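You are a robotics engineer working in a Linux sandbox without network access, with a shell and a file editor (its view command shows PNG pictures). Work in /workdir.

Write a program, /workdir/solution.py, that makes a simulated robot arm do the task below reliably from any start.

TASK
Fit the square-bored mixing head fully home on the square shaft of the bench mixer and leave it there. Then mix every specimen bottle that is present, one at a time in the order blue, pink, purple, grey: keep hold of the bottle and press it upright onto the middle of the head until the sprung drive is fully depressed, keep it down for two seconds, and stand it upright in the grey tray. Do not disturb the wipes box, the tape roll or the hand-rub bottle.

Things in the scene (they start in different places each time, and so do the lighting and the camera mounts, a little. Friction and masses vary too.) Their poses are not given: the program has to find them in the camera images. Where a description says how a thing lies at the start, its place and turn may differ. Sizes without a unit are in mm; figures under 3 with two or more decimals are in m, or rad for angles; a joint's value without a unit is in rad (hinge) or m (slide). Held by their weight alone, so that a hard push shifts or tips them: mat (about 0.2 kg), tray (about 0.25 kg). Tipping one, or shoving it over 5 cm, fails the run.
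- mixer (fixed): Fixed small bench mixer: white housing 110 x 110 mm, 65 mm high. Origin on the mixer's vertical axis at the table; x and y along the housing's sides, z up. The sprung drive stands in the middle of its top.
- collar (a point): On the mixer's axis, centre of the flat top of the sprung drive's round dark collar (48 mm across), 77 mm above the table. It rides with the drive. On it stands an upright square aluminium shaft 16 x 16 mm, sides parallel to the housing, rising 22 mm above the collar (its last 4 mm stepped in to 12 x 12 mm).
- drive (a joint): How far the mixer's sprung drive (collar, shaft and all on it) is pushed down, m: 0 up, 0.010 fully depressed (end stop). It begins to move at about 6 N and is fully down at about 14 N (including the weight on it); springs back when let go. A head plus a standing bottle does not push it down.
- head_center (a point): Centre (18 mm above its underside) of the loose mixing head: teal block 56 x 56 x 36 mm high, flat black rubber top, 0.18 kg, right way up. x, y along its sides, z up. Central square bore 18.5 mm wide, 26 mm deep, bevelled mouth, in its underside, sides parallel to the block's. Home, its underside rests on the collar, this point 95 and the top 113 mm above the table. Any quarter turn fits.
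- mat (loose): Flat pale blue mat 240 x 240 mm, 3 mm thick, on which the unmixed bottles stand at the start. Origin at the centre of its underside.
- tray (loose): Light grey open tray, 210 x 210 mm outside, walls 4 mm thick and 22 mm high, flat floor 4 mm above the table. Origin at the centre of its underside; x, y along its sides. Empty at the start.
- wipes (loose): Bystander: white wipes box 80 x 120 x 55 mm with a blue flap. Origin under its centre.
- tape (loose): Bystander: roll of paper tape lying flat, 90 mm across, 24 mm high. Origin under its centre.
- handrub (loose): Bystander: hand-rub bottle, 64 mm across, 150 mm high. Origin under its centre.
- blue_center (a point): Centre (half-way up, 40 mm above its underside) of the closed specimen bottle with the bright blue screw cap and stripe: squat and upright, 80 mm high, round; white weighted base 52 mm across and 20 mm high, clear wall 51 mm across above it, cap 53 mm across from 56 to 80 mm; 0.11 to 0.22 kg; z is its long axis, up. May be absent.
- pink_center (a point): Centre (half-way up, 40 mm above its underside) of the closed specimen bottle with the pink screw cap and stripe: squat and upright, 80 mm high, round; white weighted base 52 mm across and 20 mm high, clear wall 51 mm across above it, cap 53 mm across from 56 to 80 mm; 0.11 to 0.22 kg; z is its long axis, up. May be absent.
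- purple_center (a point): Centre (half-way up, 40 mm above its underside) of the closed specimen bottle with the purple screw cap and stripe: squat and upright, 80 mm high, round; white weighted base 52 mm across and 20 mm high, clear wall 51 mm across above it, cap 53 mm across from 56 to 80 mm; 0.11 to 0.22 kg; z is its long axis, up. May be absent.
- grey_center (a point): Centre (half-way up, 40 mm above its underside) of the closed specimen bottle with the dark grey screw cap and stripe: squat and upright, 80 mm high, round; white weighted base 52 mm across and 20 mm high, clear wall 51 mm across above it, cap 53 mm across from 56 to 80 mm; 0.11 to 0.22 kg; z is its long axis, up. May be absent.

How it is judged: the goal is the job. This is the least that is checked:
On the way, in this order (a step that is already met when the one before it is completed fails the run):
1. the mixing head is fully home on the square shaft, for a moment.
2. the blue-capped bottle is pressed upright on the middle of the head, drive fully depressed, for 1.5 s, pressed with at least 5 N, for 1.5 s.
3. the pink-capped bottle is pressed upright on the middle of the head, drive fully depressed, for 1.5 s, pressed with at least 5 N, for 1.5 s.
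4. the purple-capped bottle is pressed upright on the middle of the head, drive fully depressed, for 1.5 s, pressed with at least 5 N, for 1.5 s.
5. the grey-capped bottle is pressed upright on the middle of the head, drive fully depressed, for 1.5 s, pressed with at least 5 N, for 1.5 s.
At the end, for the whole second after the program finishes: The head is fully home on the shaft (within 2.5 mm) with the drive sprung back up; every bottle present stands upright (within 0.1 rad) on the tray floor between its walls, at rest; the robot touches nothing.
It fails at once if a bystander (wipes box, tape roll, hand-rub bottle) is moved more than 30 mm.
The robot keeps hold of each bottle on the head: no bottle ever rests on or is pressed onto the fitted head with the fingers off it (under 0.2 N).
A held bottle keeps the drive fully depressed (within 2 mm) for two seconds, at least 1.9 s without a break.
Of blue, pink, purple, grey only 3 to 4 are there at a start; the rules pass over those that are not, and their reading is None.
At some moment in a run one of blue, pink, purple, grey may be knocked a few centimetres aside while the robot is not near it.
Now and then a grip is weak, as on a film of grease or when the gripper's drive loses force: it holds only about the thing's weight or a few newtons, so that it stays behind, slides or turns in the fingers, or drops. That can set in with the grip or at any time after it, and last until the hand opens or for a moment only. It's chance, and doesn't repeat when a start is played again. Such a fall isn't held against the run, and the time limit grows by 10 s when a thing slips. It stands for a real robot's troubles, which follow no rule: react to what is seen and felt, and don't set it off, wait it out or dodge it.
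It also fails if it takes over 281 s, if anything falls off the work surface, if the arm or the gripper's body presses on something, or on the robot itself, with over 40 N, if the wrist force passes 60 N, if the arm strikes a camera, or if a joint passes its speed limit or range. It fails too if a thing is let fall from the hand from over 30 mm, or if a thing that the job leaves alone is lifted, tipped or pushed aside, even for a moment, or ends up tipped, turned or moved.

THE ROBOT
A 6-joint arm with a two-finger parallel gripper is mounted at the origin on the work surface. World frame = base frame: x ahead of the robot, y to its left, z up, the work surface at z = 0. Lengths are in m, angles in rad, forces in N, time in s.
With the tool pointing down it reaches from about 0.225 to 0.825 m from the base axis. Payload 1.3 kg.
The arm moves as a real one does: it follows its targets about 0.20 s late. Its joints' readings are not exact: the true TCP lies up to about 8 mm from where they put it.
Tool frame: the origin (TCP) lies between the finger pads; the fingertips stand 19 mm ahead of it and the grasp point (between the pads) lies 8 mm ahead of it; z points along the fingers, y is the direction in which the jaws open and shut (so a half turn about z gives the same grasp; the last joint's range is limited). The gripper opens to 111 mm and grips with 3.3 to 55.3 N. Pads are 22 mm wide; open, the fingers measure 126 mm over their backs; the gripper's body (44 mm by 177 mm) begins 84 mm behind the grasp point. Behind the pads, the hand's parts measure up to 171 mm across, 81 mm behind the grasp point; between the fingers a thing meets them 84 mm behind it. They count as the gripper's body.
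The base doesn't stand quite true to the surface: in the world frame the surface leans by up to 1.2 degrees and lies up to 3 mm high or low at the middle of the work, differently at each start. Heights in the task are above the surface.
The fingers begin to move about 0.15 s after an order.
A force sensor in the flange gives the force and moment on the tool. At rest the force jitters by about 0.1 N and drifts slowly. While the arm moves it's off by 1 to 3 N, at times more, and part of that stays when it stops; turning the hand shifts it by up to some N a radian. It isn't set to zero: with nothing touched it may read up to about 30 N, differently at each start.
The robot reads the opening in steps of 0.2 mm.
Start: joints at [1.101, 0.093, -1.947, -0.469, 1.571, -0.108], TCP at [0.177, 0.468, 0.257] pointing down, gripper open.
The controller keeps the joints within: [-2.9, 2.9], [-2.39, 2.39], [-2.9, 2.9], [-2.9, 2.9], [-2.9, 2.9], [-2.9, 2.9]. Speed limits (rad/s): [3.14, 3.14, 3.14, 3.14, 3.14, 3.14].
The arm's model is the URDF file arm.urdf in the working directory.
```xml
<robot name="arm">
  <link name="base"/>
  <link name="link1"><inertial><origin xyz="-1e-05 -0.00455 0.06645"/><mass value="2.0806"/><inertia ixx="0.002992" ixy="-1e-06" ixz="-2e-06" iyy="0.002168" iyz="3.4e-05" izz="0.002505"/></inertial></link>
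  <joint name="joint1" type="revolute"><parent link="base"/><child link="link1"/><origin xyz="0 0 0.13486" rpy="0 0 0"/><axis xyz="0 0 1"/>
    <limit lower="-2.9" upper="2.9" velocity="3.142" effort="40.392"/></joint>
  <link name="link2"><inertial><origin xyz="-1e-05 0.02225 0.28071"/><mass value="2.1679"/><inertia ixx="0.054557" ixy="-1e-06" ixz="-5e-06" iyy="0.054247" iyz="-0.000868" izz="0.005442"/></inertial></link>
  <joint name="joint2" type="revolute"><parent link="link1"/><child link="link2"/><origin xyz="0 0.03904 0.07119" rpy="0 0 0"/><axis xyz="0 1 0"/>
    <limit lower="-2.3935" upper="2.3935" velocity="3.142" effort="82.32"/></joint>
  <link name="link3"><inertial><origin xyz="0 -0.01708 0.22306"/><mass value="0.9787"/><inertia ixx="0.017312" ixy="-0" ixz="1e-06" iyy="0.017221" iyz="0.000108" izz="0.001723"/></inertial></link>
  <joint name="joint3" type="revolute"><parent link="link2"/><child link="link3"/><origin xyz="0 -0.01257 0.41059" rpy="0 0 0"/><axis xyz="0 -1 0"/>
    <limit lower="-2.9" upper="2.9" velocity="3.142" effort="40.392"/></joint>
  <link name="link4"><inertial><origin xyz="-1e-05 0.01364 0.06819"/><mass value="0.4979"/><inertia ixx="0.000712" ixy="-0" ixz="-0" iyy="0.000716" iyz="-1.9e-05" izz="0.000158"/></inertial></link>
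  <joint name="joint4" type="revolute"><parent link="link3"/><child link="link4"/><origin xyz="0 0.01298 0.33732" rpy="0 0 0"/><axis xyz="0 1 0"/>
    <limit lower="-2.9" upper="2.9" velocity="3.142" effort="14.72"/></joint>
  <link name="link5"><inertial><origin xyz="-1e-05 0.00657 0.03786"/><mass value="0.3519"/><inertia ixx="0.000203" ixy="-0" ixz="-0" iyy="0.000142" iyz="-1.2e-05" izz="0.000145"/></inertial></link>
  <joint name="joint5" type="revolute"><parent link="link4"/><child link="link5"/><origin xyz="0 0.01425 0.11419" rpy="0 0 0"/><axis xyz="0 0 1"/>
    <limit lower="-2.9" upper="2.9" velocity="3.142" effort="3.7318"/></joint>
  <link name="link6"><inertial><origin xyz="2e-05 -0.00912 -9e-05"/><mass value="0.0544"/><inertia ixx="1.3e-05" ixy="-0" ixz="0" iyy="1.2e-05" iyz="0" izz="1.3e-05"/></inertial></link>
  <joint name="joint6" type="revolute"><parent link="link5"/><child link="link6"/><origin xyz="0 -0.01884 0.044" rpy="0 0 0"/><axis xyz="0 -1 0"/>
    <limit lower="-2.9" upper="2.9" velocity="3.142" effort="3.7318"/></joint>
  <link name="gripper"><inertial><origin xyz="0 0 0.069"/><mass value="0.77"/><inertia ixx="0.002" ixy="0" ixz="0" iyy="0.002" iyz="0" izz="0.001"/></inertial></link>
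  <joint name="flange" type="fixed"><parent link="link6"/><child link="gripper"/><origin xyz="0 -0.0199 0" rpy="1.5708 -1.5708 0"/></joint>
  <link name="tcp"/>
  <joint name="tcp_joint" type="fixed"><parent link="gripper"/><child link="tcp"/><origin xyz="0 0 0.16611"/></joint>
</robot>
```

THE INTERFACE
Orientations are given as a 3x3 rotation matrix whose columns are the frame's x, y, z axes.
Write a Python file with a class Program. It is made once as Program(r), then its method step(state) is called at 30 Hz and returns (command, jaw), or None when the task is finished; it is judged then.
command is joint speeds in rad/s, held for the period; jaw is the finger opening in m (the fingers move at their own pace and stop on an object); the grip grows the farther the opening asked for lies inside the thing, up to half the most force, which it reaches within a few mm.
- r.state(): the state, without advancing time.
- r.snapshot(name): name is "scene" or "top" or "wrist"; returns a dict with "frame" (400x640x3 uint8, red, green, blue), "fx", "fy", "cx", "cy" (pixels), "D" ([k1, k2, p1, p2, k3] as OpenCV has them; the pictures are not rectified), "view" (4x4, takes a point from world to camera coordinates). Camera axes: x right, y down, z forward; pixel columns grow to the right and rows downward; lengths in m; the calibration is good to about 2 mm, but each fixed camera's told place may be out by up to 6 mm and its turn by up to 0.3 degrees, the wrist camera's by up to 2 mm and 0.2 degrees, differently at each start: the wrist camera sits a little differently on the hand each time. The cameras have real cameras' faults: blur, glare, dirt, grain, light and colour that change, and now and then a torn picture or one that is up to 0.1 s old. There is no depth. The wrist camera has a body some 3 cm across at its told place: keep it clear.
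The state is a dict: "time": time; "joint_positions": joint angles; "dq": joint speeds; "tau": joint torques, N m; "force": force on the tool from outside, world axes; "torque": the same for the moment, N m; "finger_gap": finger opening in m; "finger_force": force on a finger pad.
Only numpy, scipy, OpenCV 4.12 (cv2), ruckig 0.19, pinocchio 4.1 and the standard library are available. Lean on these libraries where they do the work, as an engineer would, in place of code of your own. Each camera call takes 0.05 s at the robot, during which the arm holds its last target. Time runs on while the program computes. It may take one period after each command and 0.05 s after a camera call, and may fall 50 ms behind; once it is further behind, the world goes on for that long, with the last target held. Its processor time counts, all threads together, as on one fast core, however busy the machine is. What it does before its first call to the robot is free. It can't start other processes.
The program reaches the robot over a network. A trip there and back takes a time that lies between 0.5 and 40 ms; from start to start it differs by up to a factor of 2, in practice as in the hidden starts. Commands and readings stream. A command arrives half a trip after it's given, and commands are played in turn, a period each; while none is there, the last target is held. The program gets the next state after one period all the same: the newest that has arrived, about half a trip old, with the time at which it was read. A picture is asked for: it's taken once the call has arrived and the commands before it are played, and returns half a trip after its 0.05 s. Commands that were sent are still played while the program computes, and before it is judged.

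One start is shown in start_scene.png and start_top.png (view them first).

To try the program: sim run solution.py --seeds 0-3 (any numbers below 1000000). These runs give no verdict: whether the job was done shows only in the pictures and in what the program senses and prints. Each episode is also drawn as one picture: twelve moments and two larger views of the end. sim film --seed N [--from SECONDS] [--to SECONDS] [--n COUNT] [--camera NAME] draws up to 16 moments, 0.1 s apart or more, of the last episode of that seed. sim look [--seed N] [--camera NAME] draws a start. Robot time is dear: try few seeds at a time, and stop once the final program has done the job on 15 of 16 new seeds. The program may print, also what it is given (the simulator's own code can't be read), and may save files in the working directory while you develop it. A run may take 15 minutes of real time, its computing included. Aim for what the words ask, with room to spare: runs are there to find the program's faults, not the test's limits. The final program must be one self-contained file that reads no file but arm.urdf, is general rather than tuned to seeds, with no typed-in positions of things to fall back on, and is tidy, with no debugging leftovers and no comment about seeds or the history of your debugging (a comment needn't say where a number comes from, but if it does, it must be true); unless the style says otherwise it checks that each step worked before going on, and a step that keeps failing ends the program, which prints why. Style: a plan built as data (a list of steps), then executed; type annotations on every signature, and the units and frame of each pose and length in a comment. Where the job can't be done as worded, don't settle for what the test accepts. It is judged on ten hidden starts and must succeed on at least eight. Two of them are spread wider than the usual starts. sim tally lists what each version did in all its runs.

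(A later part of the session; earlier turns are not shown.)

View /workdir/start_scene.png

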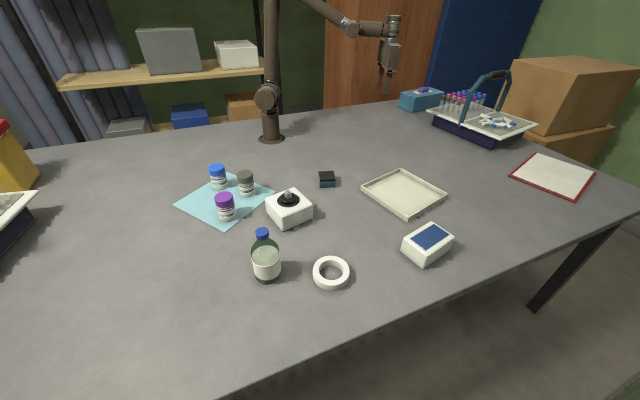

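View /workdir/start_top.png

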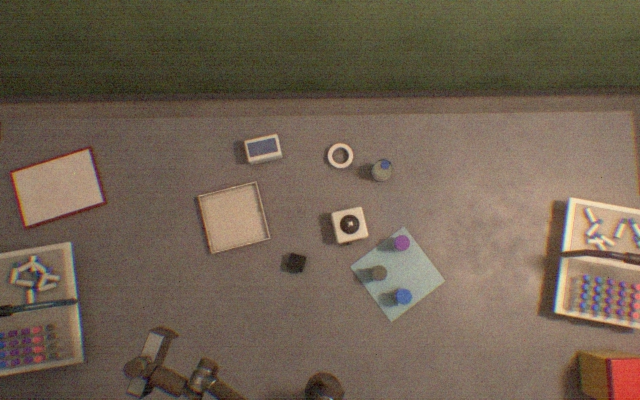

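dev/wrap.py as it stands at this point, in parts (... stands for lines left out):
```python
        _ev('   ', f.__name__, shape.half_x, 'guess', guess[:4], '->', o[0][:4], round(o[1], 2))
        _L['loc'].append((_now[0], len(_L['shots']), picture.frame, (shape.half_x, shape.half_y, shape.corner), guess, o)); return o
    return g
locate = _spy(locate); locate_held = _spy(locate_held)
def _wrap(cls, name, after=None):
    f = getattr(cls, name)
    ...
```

```bash
cd /workdir; python3 - <<'E'
exec(open('dev/ed.py').read())
sub(V,'''            rows = np.median(images.mean(axis=3), axis=2)[..., None, None] + 1.0
            images *= np.median(rows) / rows
''','''            rows = median_filter(np.median(images.mean(axis=3), axis=2), (1, 15), mode="nearest") + 1.0
            images *= (np.median(rows) / rows)[..., None, None]
''')
sub(V,"from scipy.optimize","from scipy.ndimage import median_filter\nfrom scipy.optimize")
between(V,'    def mean(self','    def kernel_points','''    def mean(self, image: Array, shape: Shape, yaw: float = 0.0, ahead: float = 0.0) -> Array:
        """The mean of an image under the shape, for the shape `ahead` (m, along yaw) of each cell."""
        points = self.kernel_points(shape.radius + abs(ahead), yaw) - [ahead, 0.0]
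        inside = (shape.depth(points) < 0).astype(np.float32)
        return cv2.filter2D(image, -1, inside / inside.sum())

''')
between(V,'    def likeness','    @cached_property','''    def likeness(self, image: Array, layers: list[tuple[Shape, float]], yaw: float) -> Array:
        """Correlation (-1 to 1) of an image with a drawing of (shape, shade) layers; low where it is faint."""
        points = self.kernel_points(layers[0][0].half_y + 0.022, yaw)
        drawing = sum(shade * np.clip(0.5 - shape.depth(points) / (2 * self.cell), 0, 1) for shape, shade in layers)
        drawing = (drawing - drawing.mean()) / (drawing.std() * drawing.size)
        variance = cv2.blur(image * image, drawing.shape) - cv2.blur(image, drawing.shape) ** 2
        return cv2.filter2D(image, -1, drawing) / np.sqrt(np.maximum(variance, 0) + 0.03 ** 2)

''')
sub(V,'''("tray", TRAY, TRAY_HEIGHT, lambda p, yaw: p.edge_support(TRAY, yaw)),''','''("tray", TRAY, TRAY_HEIGHT,
         lambda p, yaw: p.edge_support(TRAY, yaw) + p.likeness(p.brightness, [(TRAY, 1)], yaw)),''')
sub(V,'''    return fit_outline(picture, shape, pose, np.array([0.004, 0.004, doubt, 0.1 if len(yaws) > 1 else 1e-6]), 0.003)
''','''    pose, share = fit_outline(picture, shape, pose, np.array([0.004, 0.004, 0.01, 0.1 * (len(yaws) > 1)]), 0.003)
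    sight = pose[:3] - picture.frame[:3, 3]
    error = 0.02 * sight[2]  # of a height taken from the apparent size
    pose[:3] += sight / sight[2] * (guess[2] - pose[2]) * error ** 2 / (error ** 2 + doubt ** 2)
    return pose, share


def locate_lying(picture: Picture, guess: Array, radius: float, others: Iterable[Array]) -> tuple[Array, float]:
    """Find a bottle on its side in a close-up: its centre, yawed toward the cap, and a score up to 1.25."""
    patch = Patch(picture, guess, LYING_BOTTLE.radius + radius + 0.006, 0.002)
    end = Shape(0.007, 0.018)

    def score(yaw: float) -> Array:
        contrast = patch.mean(patch.brightness, end, yaw, -0.03) - patch.mean(patch.brightness, end, yaw, 0.03)
        return patch.edge_support(LYING_BOTTLE, yaw) + 0.6 * np.clip(contrast, -0.4, 0.4)

    return patch.best(score, np.arange(0, 2 * np.pi, 0.08), search_area(patch, radius, others))
''')
sub(V,'''    allowed = patch.range_from(guess) < radius
    for other in others:
        allowed &= patch.range_from(other) > 0.04
    yaws = shape.turns(0.06)
    pose, _ = patch.best(lambda yaw: patch.edge_support(shape, yaw), yaws, allowed)
''','''    yaws = shape.turns(0.06)
    pose, _ = patch.best(lambda yaw: patch.edge_support(shape, yaw), yaws, search_area(patch, radius, others))
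''')
sub(V,'def locate(','''def search_area(patch: Patch, radius: float, others: Iterable[Array]) -> Array:
    """The cells within `radius` (m) of the patch's centre that other bottles do not take up."""
    allowed = patch.range_from(patch.centre) < radius
    for other in others:
        allowed &= patch.range_from(other) > 0.04
    return allowed


def locate(''')
sub(V,"np.array([0.001 if first else 1e-6, 1e-6, 0.002, 1e-6])","np.array([0.001 * first, 0.0, 0.002, 0.0])")
sub(V,"def survey_bench(",'''def novelty(patch: Patch, earlier: list[Picture]) -> Array:
    """How much sharp detail, over a bottle's area, differs from what any earlier picture showed there."""
    def detail(view: Patch) -> Array:
        return view.log - cv2.GaussianBlur(view.log, (0, 0), 6)

    now = detail(patch)
    changes = [np.linalg.norm(now - detail(table_patch(picture, patch.centre[2])), axis=2) for picture in earlier]
    return np.min([patch.mean(change, disc(0.07)) for change in changes], axis=0)


def survey_bench(''')
# arm
sub(A,'''            felt = self.felt()
            if felt[2] < 3.0 and np.linalg.norm(felt[:2]) < 3.5:
                return''','''            if self.felt()[2] < 4.5:
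                return''')
sub(A,"Rise and yield sideways until the hand is nearly free of load.","Rise, yielding sideways, until the hand is nearly free of load.")
between(A,'    def skeleton','    def solve','''    def link_points(self, joints: Array) -> Array:
        """World points along the links, from the base to the flange."""
        self.tool(joints)
        origins = [frame.translation.copy() for frame in self.data.oMi]
        return np.vstack([np.linspace(a, b, 9) for a, b in zip(origins, origins[1:])])

    def can_follow(self, poses: list[Array]) -> bool:
        """Whether the arm can move through the poses in turn."""
        try:
            for start, goal in zip(poses, poses[1:]):
                for polar in np.linspace(to_polar(start), to_polar(goal), 6):
                    self.solve(from_polar(polar))
        except StepFailed:
            return False
        return True

''')
E
cat > dev/p3_task.py <<'E'


# ---------------------------------------------------------------- the job

LOOK_HEIGHT = 0.195  # m, TCP above the surface; the fingertips clear everything on the bench
SEARCH_HEIGHT = 0.245  # m, likewise, with a stray bottle standing on top of something
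CARRY_MARGIN = 0.025  # m under a carried thing
FINGER_ROOM = 0.011  # m between each open finger and the thing
HEAD_GRIP, BOTTLE_GRIP = 0.006, 0.023  # m, TCP below the top face
FIRM_GRIP = 20.0  # N on a pad; a sound grip gives about 27
TOUCH_FORCE, SEARCH_FORCE, SEAT_FORCE, MIX_FORCE = 4.5, 8.0, 16.0, 19.5  # N; the drive bottoms out at about 14
MIX_SECONDS = 2.3
CREEP = 0.012  # m/s, when feeling for contact


@dataclass
class Grip:
    """A thing in the hand; `offset` (m) is the centre of its top face in the hand's pose frame."""
    name: str
    height: float  # m
    width: float  # m, between the jaws
    origin: Array  # the hand's pose when it was picked up
    offset: Array
    sighted: Array | None = None  # the offset as the wrist camera last made it out

    @property
    def hang(self) -> float:
        """From the TCP down to the thing's underside, m."""
        return self.height - self.offset[2]

    def hand_for(self, base: Array, yaw: float) -> Array:
        """The hand pose at a yaw that puts the centre of the thing's underside at `base`."""
        return shifted(make_pose(*base[:3], yaw), (-self.offset[0], 0, self.hang))


class Cell:
    """The robot, what it knows of the bench, and the skills that the plan's steps are made of."""

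    def __init__(self, robot: Any) -> None:
        self.robot = robot
        self.arm = Arm(robot.state())
        self.things: dict[str, Thing] = {}
        self.levels = [make_pose(0, 0, 0)]  # points measured on the surface
        self.top_error = np.zeros(3)  # of the top camera's told place; m, world axes
        self.wrist_error = np.zeros(2)  # of the wrist camera's told place; m, camera x and y
        self.backdrops: list[Picture] = []  # the first and the latest top picture
        self.grip: Grip | None = None
        self.lost: set[str] = set()
        self.mixed: set[str] = set()
        self.stored: set[str] = set()

    # ---- what is known

    def surface(self, pose: Array) -> float:
        """Height (m) of the surface at the nearest place where it was measured."""
        return float(min(reversed(self.levels), key=lambda level: distance(level, pose))[2])

    def other_bottles(self, name: str) -> list[Array]:
        return [thing.pose for key, thing in self.things.items() if key in COLOURS and key != name]

    def in_tray(self, colour: str) -> bool:
        return self.things["tray"].beside(self.things[colour].pose) < -0.02

    def obstacles(self, skip: str) -> list[Thing]:
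        solid = [thing for name, thing in self.things.items() if name not in (skip, "mat", "tray")]
        mixer, tray = self.things["mixer"].pose, self.things["tray"].pose
        solid.append(Thing(COLLAR, shifted(mixer, (0, 0, SHAFT_HEIGHT - HOUSING_HEIGHT))))
        for side in range(4):
            wall = shifted(tray + [0, 0, 0, side * np.pi / 2, 0], (TRAY.half_x - TRAY_WALL / 2, 0, 0))
            solid.append(Thing(Shape(TRAY_WALL / 2, TRAY.half_y), wall))
        return solid

    def merit(self, hand: Array, width: float, skip: str) -> float:
        """Rates a hand pose by the room (m) round the open hand and, given enough, by a small wrist turn."""
        solid, turn = self.obstacles(skip), abs(to_polar(hand)[3])
        if turn > WRIST_TURN:
            return -1.0
        points = hand_points(hand, width + 2 * FINGER_ROOM)
        room = min(thing.clearance(points).min() for thing in solid)
        if hand[4]:
            try:
                links = self.arm.link_points(self.arm.solve(hand))[20:]
            except StepFailed:
                return -1.0
            gaps = [thing.clearance(links).min() for thing in solid] + [links[:, 2].min() - self.surface(hand)]
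            room = min(room, min(gaps) - LINK_RADIUS)
        return min(room, 0.02) - 0.001 * turn

    def behind_arm(self, patch: Patch, picture: Picture) -> Array:
        """The patch's cells that the arm hides in a picture just taken."""
        eye = picture.frame[:3, 3]
        points = np.vstack([self.arm.link_points(self.arm.state["joint_positions"]),
                            hand_points(self.arm.measured(), self.arm.jaw)])
        scale = (patch.centre[2] - eye[2]) / (points[:, 2:] - eye[2])
        cells = ((eye + (points - eye) * scale)[:, :2] - patch.centre[:2]) / patch.cell + patch.count
        mask = np.zeros(patch.brightness.shape, np.uint8)
        for row, column in cells:
            cv2.circle(mask, (round(column), round(row)), round(0.06 / patch.cell), 1, -1)
        return mask > 0

    # ---- looking

    def top_picture(self, count: int = 3) -> Picture:
        shots = [self.robot.snapshot("top") for _ in range(count)]
        return Picture.merge(shots, level_rows=True).moved(self.top_error)

    def wrist_picture(self) -> Motion:
        yield from self.arm.settle()
        picture = Picture.merge([self.robot.snapshot("wrist") for _ in range(3)])
        return picture.moved(picture.frame[:3, :2] @ self.wrist_error)

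    def track_bottles(self, picture: Picture) -> set[str]:
        """Update where the standing bottles are, as any may have been knocked; returns those seen."""
        mat = self.things["mat"]
        patch = table_patch(picture, mat.pose[2] + BOTTLE_HEIGHT)
        hidden = self.behind_arm(patch, picture)
        allowed = within_reach(patch, 0.9) & ~hidden
        for name in ("mixer", "head", "wipes", "tape", "handrub"):
            allowed &= patch.range_from(self.things[name].pose, self.things[name].shape) > 0.02
        caps, seen = find_caps(patch, allowed), set()
        for colour in COLOURS:
            known = self.things.get(colour)
            if known is None:
                inset = 0.022 if colour == "grey" else -0.05  # off the mat, a shadow can pass for the grey cap
                choices = [(score, pose) for name, pose, score in caps
                           if name == colour and score > 0.5 and mat.beside(pose) < -inset]
            elif (self.grip and self.grip.name == colour) or hidden[patch.range_from(known.pose) < 0.01].any():
                continue
            else:
                choices = [(score + 0.25 * (distance(pose, known.pose) < 0.015), at_height(pose, known.pose[2]))
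                           for name, pose, score in caps if name == colour and distance(pose, known.pose) < 0.1]
            if choices:
                self.things[colour] = Thing(CAP, max(choices, key=lambda choice: choice[0])[1])
                seen.add(colour)
        self.backdrops = self.backdrops[:1] + [picture]
        return seen

    def look_at(self, name: str, yaw: float, radius: float, doubt: float = 0.005) -> Motion:
        """Measure a standing thing from above with the wrist camera; returns whether it was there."""
        thing = self.things[name]
        z = max(self.surface(thing.pose) + LOOK_HEIGHT, thing.pose[2] + 0.07)
        yield from self.travel(make_pose(*thing.pose[:2], z, yaw))
        picture = yield from self.wrist_picture()
        pose, share = locate(picture, thing.shape, thing.pose, radius, doubt, self.other_bottles(name))
        if share < 0.55:
            return False
        thing.pose = pose
        return True

    def inspect_grip(self) -> Motion:
        """Look at the held thing; returns how far (m) it has slid up in the fingers since the last look."""
        picture = yield from self.wrist_picture()
        self.check_held()
        grip, hand = self.grip, self.arm.measured()
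        first = grip.sighted is None
        expected = shifted(hand, grip.offset if first else grip.sighted)
        pose, share = locate_held(picture, self.things[grip.name].shape, expected, first)
        slid = float(pose[2] - expected[2])
        if share < 0.3 or (abs(slid) < 0.005 and not first):
            return 0.0
        grip.sighted = (pose[:3] - hand[:3]) @ rotation(hand) * [1, 0, 1]
        if first:
            return 0.0
        grip.offset = grip.offset + [0, 0, slid]
        return slid

    def hints(self, name: str) -> list[Array]:
        """Places where a lost thing may be, from the top camera, likeliest first."""
        picture, last = self.top_picture(5), self.things[name].pose
        patch = table_patch(picture, self.surface(last) + 0.05)
        allowed = within_reach(patch, 0.85) & ~self.behind_arm(patch, picture)
        for key, thing in self.things.items():
            if key in (*COLOURS, "handrub") and key != name:
                allowed &= patch.range_from(thing.pose, thing.shape) > 0.02
        change = novelty(patch, self.backdrops) / (1 + (patch.range_from(last) / 0.4) ** 2)
        places = []
        for _ in range(2):
            places.append(patch.best(lambda _: change, (0.0,), allowed)[0])
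            allowed &= patch.range_from(places[-1]) > 0.07
        return [places[0], last, places[1]]

    def search(self, name: str) -> Motion:
        """Find a thing that is not where it was thought to be; a toppled bottle is stood up."""
        yield from self.park()
        thing, others = self.things[name], self.other_bottles(name)
        height = HEAD_HEIGHT if name == "head" else BOTTLE_HEIGHT
        for hint in self.hints(name):
            floor = self.surface(hint) + 0.002
            yield from self.go(make_pose(*hint[:2], floor + SEARCH_HEIGHT, bearing(hint)))
            picture = yield from self.wrist_picture()
            supports = [floor] + [self.things[key].pose[2] for key in ("mixer", "head", "wipes")
                                  if key != name and self.things[key].beside(hint) < 0.025]
            if name == "head" and self.things["mixer"].beside(hint) < 0:
                supports.append(floor + COLLAR_HEIGHT)
            pose, share = max((locate(picture, thing.shape, at_height(hint, z + height), 0.05, 0.005, others)
                               for z in supports), key=lambda found: found[1])
            if share < 0.7 and name != "head":
                lying, score = locate_lying(picture, at_height(hint, floor + CAP.radius), 0.05, others)
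                if score > 0.55:
                    pose, share = (yield from self.stand_up(name, lying)), 1.0
            if share >= 0.6:
                thing.pose = pose
                self.lost.discard(name)
                return
        raise StepFailed(f"{name} was not found again")

    # ---- handling

    def check_held(self) -> None:
        if self.grip and self.arm.state["finger_gap"] < self.grip.width - 0.01:
            name, self.grip = self.grip.name, None
            self.things[name].pose[:2] = self.arm.measured()[:2]
            self.lost.add(name)
            raise StepFailed(f"{name} slipped out of the fingers")

    def check_firm(self) -> None:
        self.check_held()
        if self.arm.state["finger_force"] < FIRM_GRIP and self.arm.state["finger_gap"] > self.grip.width - 0.002:
            raise StepFailed(f"the grip on {self.grip.name} has gone weak")

    def go(self, goal: Array, speed: float = 0.3, limit: float = 14.0, firm: bool = False) -> Motion:
        yield from self.arm.move(goal, speed, limit, self.check_firm if firm else self.check_held)

    def travel(self, goal: Array, firm: bool = False) -> Motion:
        """Up, across above everything near the way, and down to the goal; `firm` demands a sound grip."""
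        start, skip = self.arm.pose, self.grip.name if self.grip else ""
        if distance(start, goal) > 0.008 or abs(wrapped(start[3] - goal[3])) > 0.1:
            way = np.array([from_polar(polar) for polar in np.linspace(to_polar(start), to_polar(goal), 40)])
            tops = [thing.pose[2] for thing in self.obstacles(skip) if thing.beside(way).min() < 0.065]
            hang = self.grip.hang if self.grip else FINGERTIP
            z = max(max(tops, default=self.surface(goal)) + hang + CARRY_MARGIN, goal[2])
            if start[2] < z - 0.005:
                yield from self.go(at_height(start, z), 0.2, firm=firm)
            yield from self.go(at_height(goal, z), firm=firm)
        yield from self.go(goal, 0.12, firm=firm)

    def rise(self, height: float = LOOK_HEIGHT) -> Motion:
        pose = self.arm.pose
        yield from self.go(at_height(pose, max(pose[2], self.surface(pose) + height)), 0.2, 25.0)
        self.arm.jaw = JAW_OPEN

    def park(self) -> Motion:
        """Swing the empty hand out of the top camera's way."""
        yield from self.rise(SEARCH_HEIGHT)
        yield from self.go(from_polar([0.33, np.copysign(1.35, self.arm.pose[1]), self.arm.pose[2], 0.0, 0.0]))
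        yield from self.arm.settle()

    def close_on(self, name: str, hand: Array, width: float) -> Motion:
        """From just above a thing, lower the open fingers round it and close them."""
        yield from self.arm.settle()
        yield from self.go(hand, 0.04, 7.0)
        yield from self.arm.settle()
        yield from self.arm.set_jaw(width - 0.02)
        if abs(self.arm.state["finger_gap"] - width) > 0.005:
            self.lost.add(name)
            raise StepFailed(f"the fingers did not close on {name}")

    def grasp(self, name: str, hand: Array, width: float, height: float) -> Motion:
        """Take a measured thing, lift it a little and check that it came along."""
        top = self.things[name].pose
        self.arm.jaw = width + 2 * FINGER_ROOM
        yield from self.travel(at_height(hand, top[2] + FINGERTIP + 0.014))
        yield from self.close_on(name, hand, width)
        offset = (top[:3] - self.arm.measured()[:3]) @ rotation(hand) * [1, 0, 1]
        self.grip = Grip(name, height, width, hand, offset)
        yield from self.inspect_grip()
        yield from self.go(shifted(hand, (0, 0, 0.015)), 0.06, firm=True)
        if (yield from self.inspect_grip()):
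            raise StepFailed(f"{name} slid in the fingers")

    def set_down(self, base: Array, yaw: float, doubt: float) -> Motion:
        """Lower the held thing until it is felt to stand, within `doubt` (m) of `base`, and let go."""
        yield from self.travel(shifted(self.grip.hand_for(base, yaw), (0, 0, doubt)))
        yield from self.inspect_grip()
        floor = max(self.grip.hand_for(base, yaw)[2] - doubt - 0.005, base[2] + FINGERTIP + 0.002)
        self.arm.tare()
        touched = yield from self.arm.push(TOUCH_FORCE, floor, CREEP)
        yield from self.arm.give_way()
        if not touched:
            yield from self.inspect_grip()
        yield from self.release()

    def release(self) -> Motion:
        yield from self.arm.hold(0.2)
        self.check_held()
        grip, self.grip = self.grip, None
        self.things[grip.name].pose = shifted(self.arm.measured() * [1, 1, 1, 1, 0], grip.offset)
        yield from self.arm.set_jaw(grip.width + 2 * FINGER_ROOM)
        yield from self.rise()

    def stand_up(self, colour: str, lying: Array) -> Motion:
        """Turn a lying bottle upright with a slanted grasp; returns the pose of its cap where it now stands."""
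        width, along, setback = 2 * CAP.radius, 0.052, 0.006  # the grasp: m from the base and from the axis
        point, mat = shifted(lying, (along - BOTTLE_HEIGHT / 2, 0, 0)), self.things["mat"].pose
        z = self.surface(lying) + LOOK_HEIGHT + 0.03
        spots = [spot for spot in (shifted(mat, (x, y, 0)) for x, y in product((-0.07, 0, 0.07), repeat=2))
                 if all(distance(spot, other) > 0.07 for other in self.other_bottles(colour))]

        def ranked(poses: Iterable[Array]) -> list[Array]:
            rated = [(self.merit(pose, width, colour) - 0.004 * abs(abs(pose[4]) - np.pi / 4), pose)
                     for pose in (shifted(pose, (0, 0, setback)) for pose in poses)]
            return [pose for merit, pose in sorted(rated, key=lambda item: -item[0]) if merit > -0.006]

        def quarter_turns() -> Iterator[tuple[Array, Array]]:
            for take in ranked(make_pose(*point[:3], lying[3] + np.pi * (side < 0), side * lean)
                               for side in (1, -1) for lean in (0.3, 0.55, 0.8)):
                pitch = take[4] - np.copysign(np.pi / 2, take[4])
                for put in ranked(make_pose(*spot[:2], spot[2] + along, bearing(spot) + turn, pitch)
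                                  for spot in spots for turn in np.linspace(-2.4, 2.4, 9)):
                    if self.arm.can_follow([self.arm.pose, at_height(take, z), at_height(put, z)]):
                        yield take, put

        take, put = next(quarter_turns(), (None, None))
        if take is None:
            raise StepFailed(f"there is no room to stand the {colour} bottle up")
        self.arm.jaw = width + 2 * FINGER_ROOM
        yield from self.go(at_height(take, z), 0.25, 25.0)
        yield from self.go(at_height(take, take[2] + 0.06), 0.15)
        yield from self.close_on(colour, take, width)
        self.grip = Grip(colour, BOTTLE_HEIGHT, width, take, np.zeros(3))
        yield from self.go(at_height(take, z), 0.12)
        yield from self.go(at_height(put, z), 0.25, 25.0)
        yield from self.go(at_height(put, put[2] + 0.025), 0.12)
        yield from self.arm.settle()
        self.arm.tare()
        yield from self.arm.push(TOUCH_FORCE, put[2] - 0.02, CREEP)
        yield from self.arm.give_way()
        self.check_held()
        self.grip = None
        top = make_pose(*shifted(put, (0, 0, -setback))[:2], mat[2] + BOTTLE_HEIGHT)
        self.things[colour].pose = top
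        yield from self.arm.set_jaw(width + 2 * FINGER_ROOM)
        yield from self.rise(SEARCH_HEIGHT)
        yield from self.go(self.arm.pose * [1, 1, 1, 1, 0], 0.3, 25.0)
        return top

    def recover(self) -> Motion:
        """After a failed step: put back whatever is still held, and get the open hand clear."""
        grip = self.grip
        if grip and grip.origin[4]:
            yield from self.rise_with_lying_bottle()
        elif grip:
            yield from self.set_down(self.things[grip.name].pose - [0, 0, grip.height, 0, 0], grip.origin[3], 0.008)
            return
        if self.arm.jaw < 0.07:
            yield from self.arm.set_jaw(0.078)
        yield from self.rise()

    def rise_with_lying_bottle(self) -> Motion:
        """Lay a bottle that was being stood up back where it lay."""
        take, z = self.grip.origin, self.surface(self.arm.pose) + LOOK_HEIGHT + 0.03
        for goal in (at_height(self.arm.pose, z), at_height(take, z), at_height(take, take[2] + 0.004)):
            yield from self.go(goal, 0.12, 25.0)
        yield from self.arm.settle()
        self.grip = None

    # ---- the plan's steps

    def survey(self) -> Motion:
        yield from self.arm.hold(0.3)
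        self.top_error, self.wrist_error, self.backdrops = np.zeros(3), np.zeros(2), []
        picture = self.top_picture(5)
        self.things = survey_bench(picture, lambda patch: self.behind_arm(patch, picture))
        if len(self.track_bottles(picture)) < 3:
            raise StepFailed("the top camera shows fewer than three bottles")

    def measure_mixer(self) -> Motion:
        """Fix the mixer with the wrist camera, and correct both cameras' told places by it."""
        rough, views = self.things["mixer"].pose, []
        for turn, step in ((np.pi / 2, 0.0), (-np.pi / 2, 0.0), (-np.pi / 2, -0.05)):
            yield from self.travel(shifted(make_pose(*rough[:2], LOOK_HEIGHT, bearing(rough) + turn), (0, step, 0)))
            if not views:
                yield from self.arm.resync()
            views.append((yield from self.wrist_picture()))
        mixer, self.wrist_error = triangulate_ring(views, rough)
        self.top_error = mixer[:3] - rough[:3]
        self.backdrops = [picture.moved(self.top_error) for picture in self.backdrops]
        for thing in self.things.values():
            thing.pose = thing.pose + np.r_[self.top_error, 0, 0]
        self.things["mixer"].pose = mixer
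        self.levels = [shifted(mixer, (0, 0, -HOUSING_HEIGHT))]

    def head_grasp(self) -> Array:
        top = self.things["head"].pose
        poses = [make_pose(*top[:2], top[2] - HEAD_GRIP, top[3] + k * np.pi / 2) for k in range(4)]
        return max(poses, key=lambda pose: self.merit(pose, 2 * HEAD.half_y, "head"))

    def pick_head(self) -> Motion:
        """Looks from a quarter turn off the grasp, which best shows the direction the jaws do not centre."""
        if "head" in self.lost:
            yield from self.search("head")
        grasp = self.head_grasp()
        if not (yield from self.look_at("head", grasp[3] - np.copysign(np.pi / 2, to_polar(grasp)[3]), 0.035, 0.003)):
            self.lost.add("head")
            raise StepFailed("the wrist camera does not show the head")
        yield from self.grasp("head", self.head_grasp(), 2 * HEAD.half_y, HEAD_HEIGHT)

    def fit_head(self) -> Motion:
        """Lower the head over the shaft, feel for the bore if it catches, and push it home."""
        grip, mixer = self.grip, self.things["mixer"].pose
        collar = shifted(mixer, (0, 0, COLLAR_HEIGHT - HOUSING_HEIGHT))
        home = max((grip.hand_for(collar, mixer[3] + k * np.pi / 2) for k in range(4)),
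                   key=lambda pose: self.merit(pose, grip.width, "head"))
        yield from self.travel(shifted(home, (0, 0, SHAFT_HEIGHT - COLLAR_HEIGHT + 0.012)), firm=True)
        if (yield from self.inspect_grip()):
            raise StepFailed("the head slid in the fingers")
        self.arm.tare()
        entered = home[2] + 0.007  # m; caught on the shaft's step, the head stays 18 mm above home
        for _ in range(3):
            if not (yield from self.arm.push(SEARCH_FORCE, entered, CREEP, 0.2)):
                break
            found = yield from self.arm.spiral(SEARCH_FORCE, entered, 0.007)
            yield from self.arm.give_way()
            if not found:
                break
        if self.arm.measured()[2] < entered + 0.003:
            yield from self.arm.push(SEAT_FORCE, home[2] - DRIVE_TRAVEL - 0.009, CREEP, 0.3)
        yield from self.arm.ease()
        yield from self.inspect_grip()
        if self.arm.measured()[2] - grip.hang > collar[2] + 0.008:
            raise StepFailed("the head did not go onto the shaft")
        yield from self.release()

    def check_head(self) -> Motion:
        mixer, head = self.things["mixer"].pose, self.things["head"]
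        home = shifted(mixer, (0, 0, COLLAR_HEIGHT + HEAD_HEIGHT - HOUSING_HEIGHT))
        seen = yield from self.look_at("head", self.arm.pose[3], 0.012, 0.02)
        if not seen or distance(head.pose, home) > 0.007 or head.pose[2] > home[2] + 0.011:
            raise StepFailed("the head is not home")
        head.pose = home

    def bottle_grasp(self, top: Array, colour: str) -> Array:
        poses = [make_pose(*top[:2], top[2] - BOTTLE_GRIP, bearing(top) + turn) for turn in np.linspace(-1.6, 1.6, 33)]
        return max(poses, key=lambda pose: self.merit(pose, 2 * CAP.radius, colour))

    def pick_bottle(self, colour: str) -> Motion:
        if colour in self.lost:
            yield from self.search(colour)
        else:
            self.track_bottles(self.top_picture())
        yaw = self.bottle_grasp(self.things[colour].pose, colour)[3]
        if not (yield from self.look_at(colour, yaw, 0.045)):
            self.lost.add(colour)
            raise StepFailed(f"the wrist camera does not show the {colour} bottle")
        hand = self.bottle_grasp(self.things[colour].pose, colour)
        yield from self.grasp(colour, hand, 2 * CAP.radius, BOTTLE_HEIGHT)

    def press(self, touch: Array) -> Motion:
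        """Press the held bottle down from near the hand pose `touch`; returns whether the drive stayed down."""
        floor = self.things["head"].pose[2] + BOTTLE_HEIGHT - BOTTLE_GRIP - DRIVE_TRAVEL - 0.018
        yield from self.go(shifted(touch, (0, 0, 0.014)), 0.05)
        if not (yield from self.arm.push(TOUCH_FORCE, floor, CREEP)):
            return False
        contact = self.arm.measured()[2]
        held = yield from self.arm.push(MIX_FORCE, floor, CREEP, MIX_SECONDS)
        return held and contact - self.arm.measured()[2] > DRIVE_TRAVEL / 2

    def lift_off(self) -> Motion:
        """Raise the bottle off the head; if it stays behind, slide the fingers back and return False."""
        yield from self.arm.give_way()
        yield from self.inspect_grip()
        start = self.arm.measured()[2]
        yield from self.go(at_height(self.arm.pose, start + DRIVE_TRAVEL + 0.015), 0.04, 40.0)
        slid = yield from self.inspect_grip()
        if slid > -0.009:
            return True
        yield from self.arm.push(TOUCH_FORCE, self.arm.measured()[2] + slid - 0.005, CREEP)
        yield from self.arm.give_way()
        return False

    def mix_bottle(self, colour: str) -> Motion:
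        """Press the held bottle onto the middle of the head, keep the drive down, and lift it off."""
        grip, head = self.grip, self.things["head"].pose
        yaw = bearing(head) + 0.5 * to_polar(self.arm.pose)[3]
        yield from self.travel(shifted(grip.hand_for(head, yaw), (0, 0, CARRY_MARGIN)), firm=True)
        yield from self.inspect_grip()
        self.arm.tare()
        if (yield from self.press(grip.hand_for(head, yaw))):
            self.mixed.add(colour)
        if not (yield from self.lift_off()) and not (yield from self.lift_off()):
            print(f"The grip is too weak to lift the {colour} bottle off the head: it has to be taken afresh there.")
            yield from self.arm.set_jaw(grip.width + 0.006)
            yield from self.arm.set_jaw(grip.width - 0.02)
            yield from self.lift_off()
        if colour not in self.mixed:
            raise StepFailed(f"the {colour} bottle did not keep the drive down")

    def tray_spot(self, colour: str) -> Array:
        """A place on the tray's floor: the middle of a free quarter, the farthest first."""
        tray, others = self.things["tray"].pose, self.other_bottles(colour)

        def merit(local: tuple[float, float]) -> float:
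            spot = shifted(tray, (*local, 0))
            room = min([distance(spot, other) for other in others] + [0.08])
            return room - 0.3 * np.abs(np.abs(local) - 0.048).sum() + 0.005 * np.hypot(*spot[:2])

        spot = shifted(tray, (*max(product(np.linspace(-0.06, 0.06, 11), repeat=2), key=merit), 0))
        return at_height(spot, self.surface(spot) + TRAY_FLOOR)

    def store_bottle(self, colour: str) -> Motion:
        self.track_bottles(self.top_picture())
        base = self.tray_spot(colour)
        yaw = self.bottle_grasp(shifted(base, (0, 0, BOTTLE_HEIGHT)), colour)[3]
        yield from self.set_down(base, yaw, 0.016)
        level = shifted(self.things[colour].pose, (0, 0, -BOTTLE_HEIGHT - TRAY_FLOOR))
        if not (yield from self.look_at(colour, yaw, 0.015)):
            self.lost.add(colour)
            raise StepFailed(f"the {colour} bottle is not standing where it was put")
        if not self.in_tray(colour):
            raise StepFailed(f"the {colour} bottle is not in the tray")
        self.levels.append(level)
        self.stored.add(colour)

    def final_check(self) -> Motion:
        """With the hand out of the way, make sure that every bottle still stands in the tray."""
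        yield from self.park()
        seen = self.track_bottles(self.top_picture())
        for colour in (colour for colour in COLOURS if colour in self.things):
            standing = colour in seen or (yield from self.look_at(colour, bearing(self.things[colour].pose), 0.045))
            if not standing:
                self.lost.add(colour)
            if not standing or not self.in_tray(colour):
                self.stored.discard(colour)
                raise StepFailed(f"the {colour} bottle does not stand in the tray")


# ---------------------------------------------------------------- the plan

@dataclass(frozen=True)
class Step:
    """One step of the plan; after a failure the plan is taken up again at the step named `retry`."""
    name: str
    action: Callable[[], Motion]
    retry: str
    wanted: Callable[[], bool] = lambda: True


def build_plan(cell: Cell) -> list[Step]:
    def pending(colour: str, finished: set[str]) -> Callable[[], bool]:
        return lambda: colour in cell.things and colour not in finished

    plan = [Step("survey the bench", cell.survey, "survey the bench"),
            Step("measure the mixer", cell.measure_mixer, "survey the bench"),
            Step("pick the head", cell.pick_head, "pick the head"),
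            Step("fit the head", cell.fit_head, "pick the head"),
            Step("check the head", cell.check_head, "pick the head")]
    for colour in COLOURS:
        pick = f"pick {colour}"
        plan += [Step(pick, partial(cell.pick_bottle, colour), pick, pending(colour, cell.stored)),
                 Step(f"mix {colour}", partial(cell.mix_bottle, colour), pick, pending(colour, cell.mixed)),
                 Step(f"store {colour}", partial(cell.store_bottle, colour), pick, pending(colour, cell.stored))]
    return plan + [Step("check the tray", cell.final_check, f"pick {COLOURS[0]}")]


class Program:
    MAX_FAILURES = 4  # of one step

    def __init__(self, r: Any) -> None:
        cv2.setNumThreads(1)
        self.cell = Cell(r)
        self.motion = self.execute(build_plan(self.cell))

    def attempt(self, name: str, action: Callable[[], Motion]) -> Motion:
        """Run an action; returns whether it worked, and prints why not."""
        try:
            yield from action()
        except StepFailed as failure:
            print(f"{self.cell.arm.state['time']:.1f} s, {name}: {failure}")
            return False
        return True

    def execute(self, plan: list[Step]) -> Motion:
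        names, failures, index = [step.name for step in plan], Counter(), 0
        while index < len(plan):
            step = plan[index]
            if not step.wanted() or (yield from self.attempt(step.name, step.action)):
                index += 1
                continue
            failures[step.name] += 1
            while failures[step.name] <= self.MAX_FAILURES and not (yield from self.attempt("recover", self.cell.recover)):
                failures[step.name] += 1
            if failures[step.name] >= self.MAX_FAILURES:
                print(f"Stopped: '{step.name}' keeps failing.")
                return
            index = names.index(step.retry)
        print("Done: the head is fitted; mixed and stored:", ", ".join(c for c in COLOURS if c in self.cell.stored))

    def step(self, state: State) -> tuple[Array, float] | None:
        self.cell.arm.sense(state)
        speeds = next(self.motion, None)
        return None if speeds is None else (speeds, self.cell.arm.jaw)
E
python3 - <<'E'
exec(open('dev/ed.py').read())
sub(V,'''    def clearance(self''','''    def beside(self, poses: Array) -> Array:
        """How far (m) each pose lies outside its outline, seen from above."""
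        return self.shape.depth((poses[..., :2] - self.pose[:2]) @ rotation(self.pose)[:2, :2])

    def clearance(self''')
sub(V,'''        local = (points - self.pose[:3]) @ rotation(self.pose)
        return np.maximum(self.shape.depth(local[..., :2]), local[..., 2])''','''        return np.maximum(self.beside(points), points[..., 2] - self.pose[2])''')
sub(V,"SHAFT_HEIGHT, COLLAR_HEIGHT, DRIVE_TRAVEL = 0.099, 0.077, 0.010","COLLAR, COLLAR_HEIGHT, SHAFT_HEIGHT, DRIVE_TRAVEL = disc(0.048), 0.077, 0.099, 0.010")
sub(V,"Generator, Iterable","Generator, Iterable, Iterator")
sub(A,"WRIST_TURN =","LINK_RADIUS = 0.045  # m, a bound for the forearm and the wrist\nWRIST_TURN =")
s=open(T).read().replace('rise_with_lying_bottle','lay_back'); open(T,'w').write(s)
sub(W,"locate = _spy(locate);","locate = _spy(locate); _ll = locate_lying\ndef locate_lying(p, *a): return _spy(lambda p, s, *a: _ll(p, *a))(p, LYING_BOTTLE, *a)\n_h = Cell.hints\ndef _hints(s, n):\n    o = _h(s, n); _ev('hints', *[x[:2] for x in o]); return o\nCell.hints = _hints\n")
sub(W,"\n locate_held","\nlocate_held")
E
sh dev/build.sh; python3 dev/t4.py 10 50; cp m.png m2.png
python3 - <<'E'
exec(open('dev/ld.py').read())
for s in (0,2,3,4):
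    L=load(s); sh=list(L['G'].values())[0][:5]; p=Picture.merge(sh,True)
    th=survey_bench(p,lambda P:P.brightness>99); print({k:v.pose[[0,1,3]] for k,v in th.items()})
E
```

View /workdir/m2.png

```text
3.1457375890000003
{'mixer': array([0.656, 0.057, 0.42 ]), 'mat': array([0.515, 0.24 , 1.26 ]), 'tray': array([ 0.479, -0.345,  0.14 ]), 'wipes': array([0.776, 0.237, 0.07 ]), 'tape': array([ 0.848, -0.036,  0.   ]), 'handrub': array([ 0.746, -0.252,  0.   ]), 'head': array([ 0.527, -0.042,  0.7  ])}
{'mixer': array([ 0.674, -0.105,  1.47 ]), 'mat': array([0.464, 0.243, 0.84 ]), 'tray': array([ 0.446, -0.399,  1.26 ]), 'wipes': array([0.779, 0.198, 3.08 ]), 'tape': array([ 0.818, -0.024,  0.   ]), 'handrub': array([ 0.719, -0.258,  0.   ]), 'head': array([0.596, 0.015, 0.84 ])}
{'mixer': array([0.548, 0.099, 1.47 ]), 'mat': array([ 0.515, -0.246,  0.28 ]), 'tray': array([0.482, 0.387, 1.33 ]), 'wipes': array([0.8  , 0.171, 2.87 ]), 'tape': array([ 0.782, -0.036,  0.   ]), 'handrub': array([ 0.791, -0.288,  0.   ]), 'head': array([ 0.497, -0.054,  0.63 ])}
{'mixer': array([0.617, 0.12 , 1.47 ]), 'mat': array([0.458, 0.369, 1.12 ]), 'tray': array([ 0.59 , -0.327,  1.33 ]), 'wipes': array([0.785, 0.177, 0.07 ]), 'tape': array([ 0.782, -0.081,  0.   ]), 'handrub': array([ 0.788, -0.237,  0.   ]), 'head': array([0.419, 0.021, 1.33 ])}
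```

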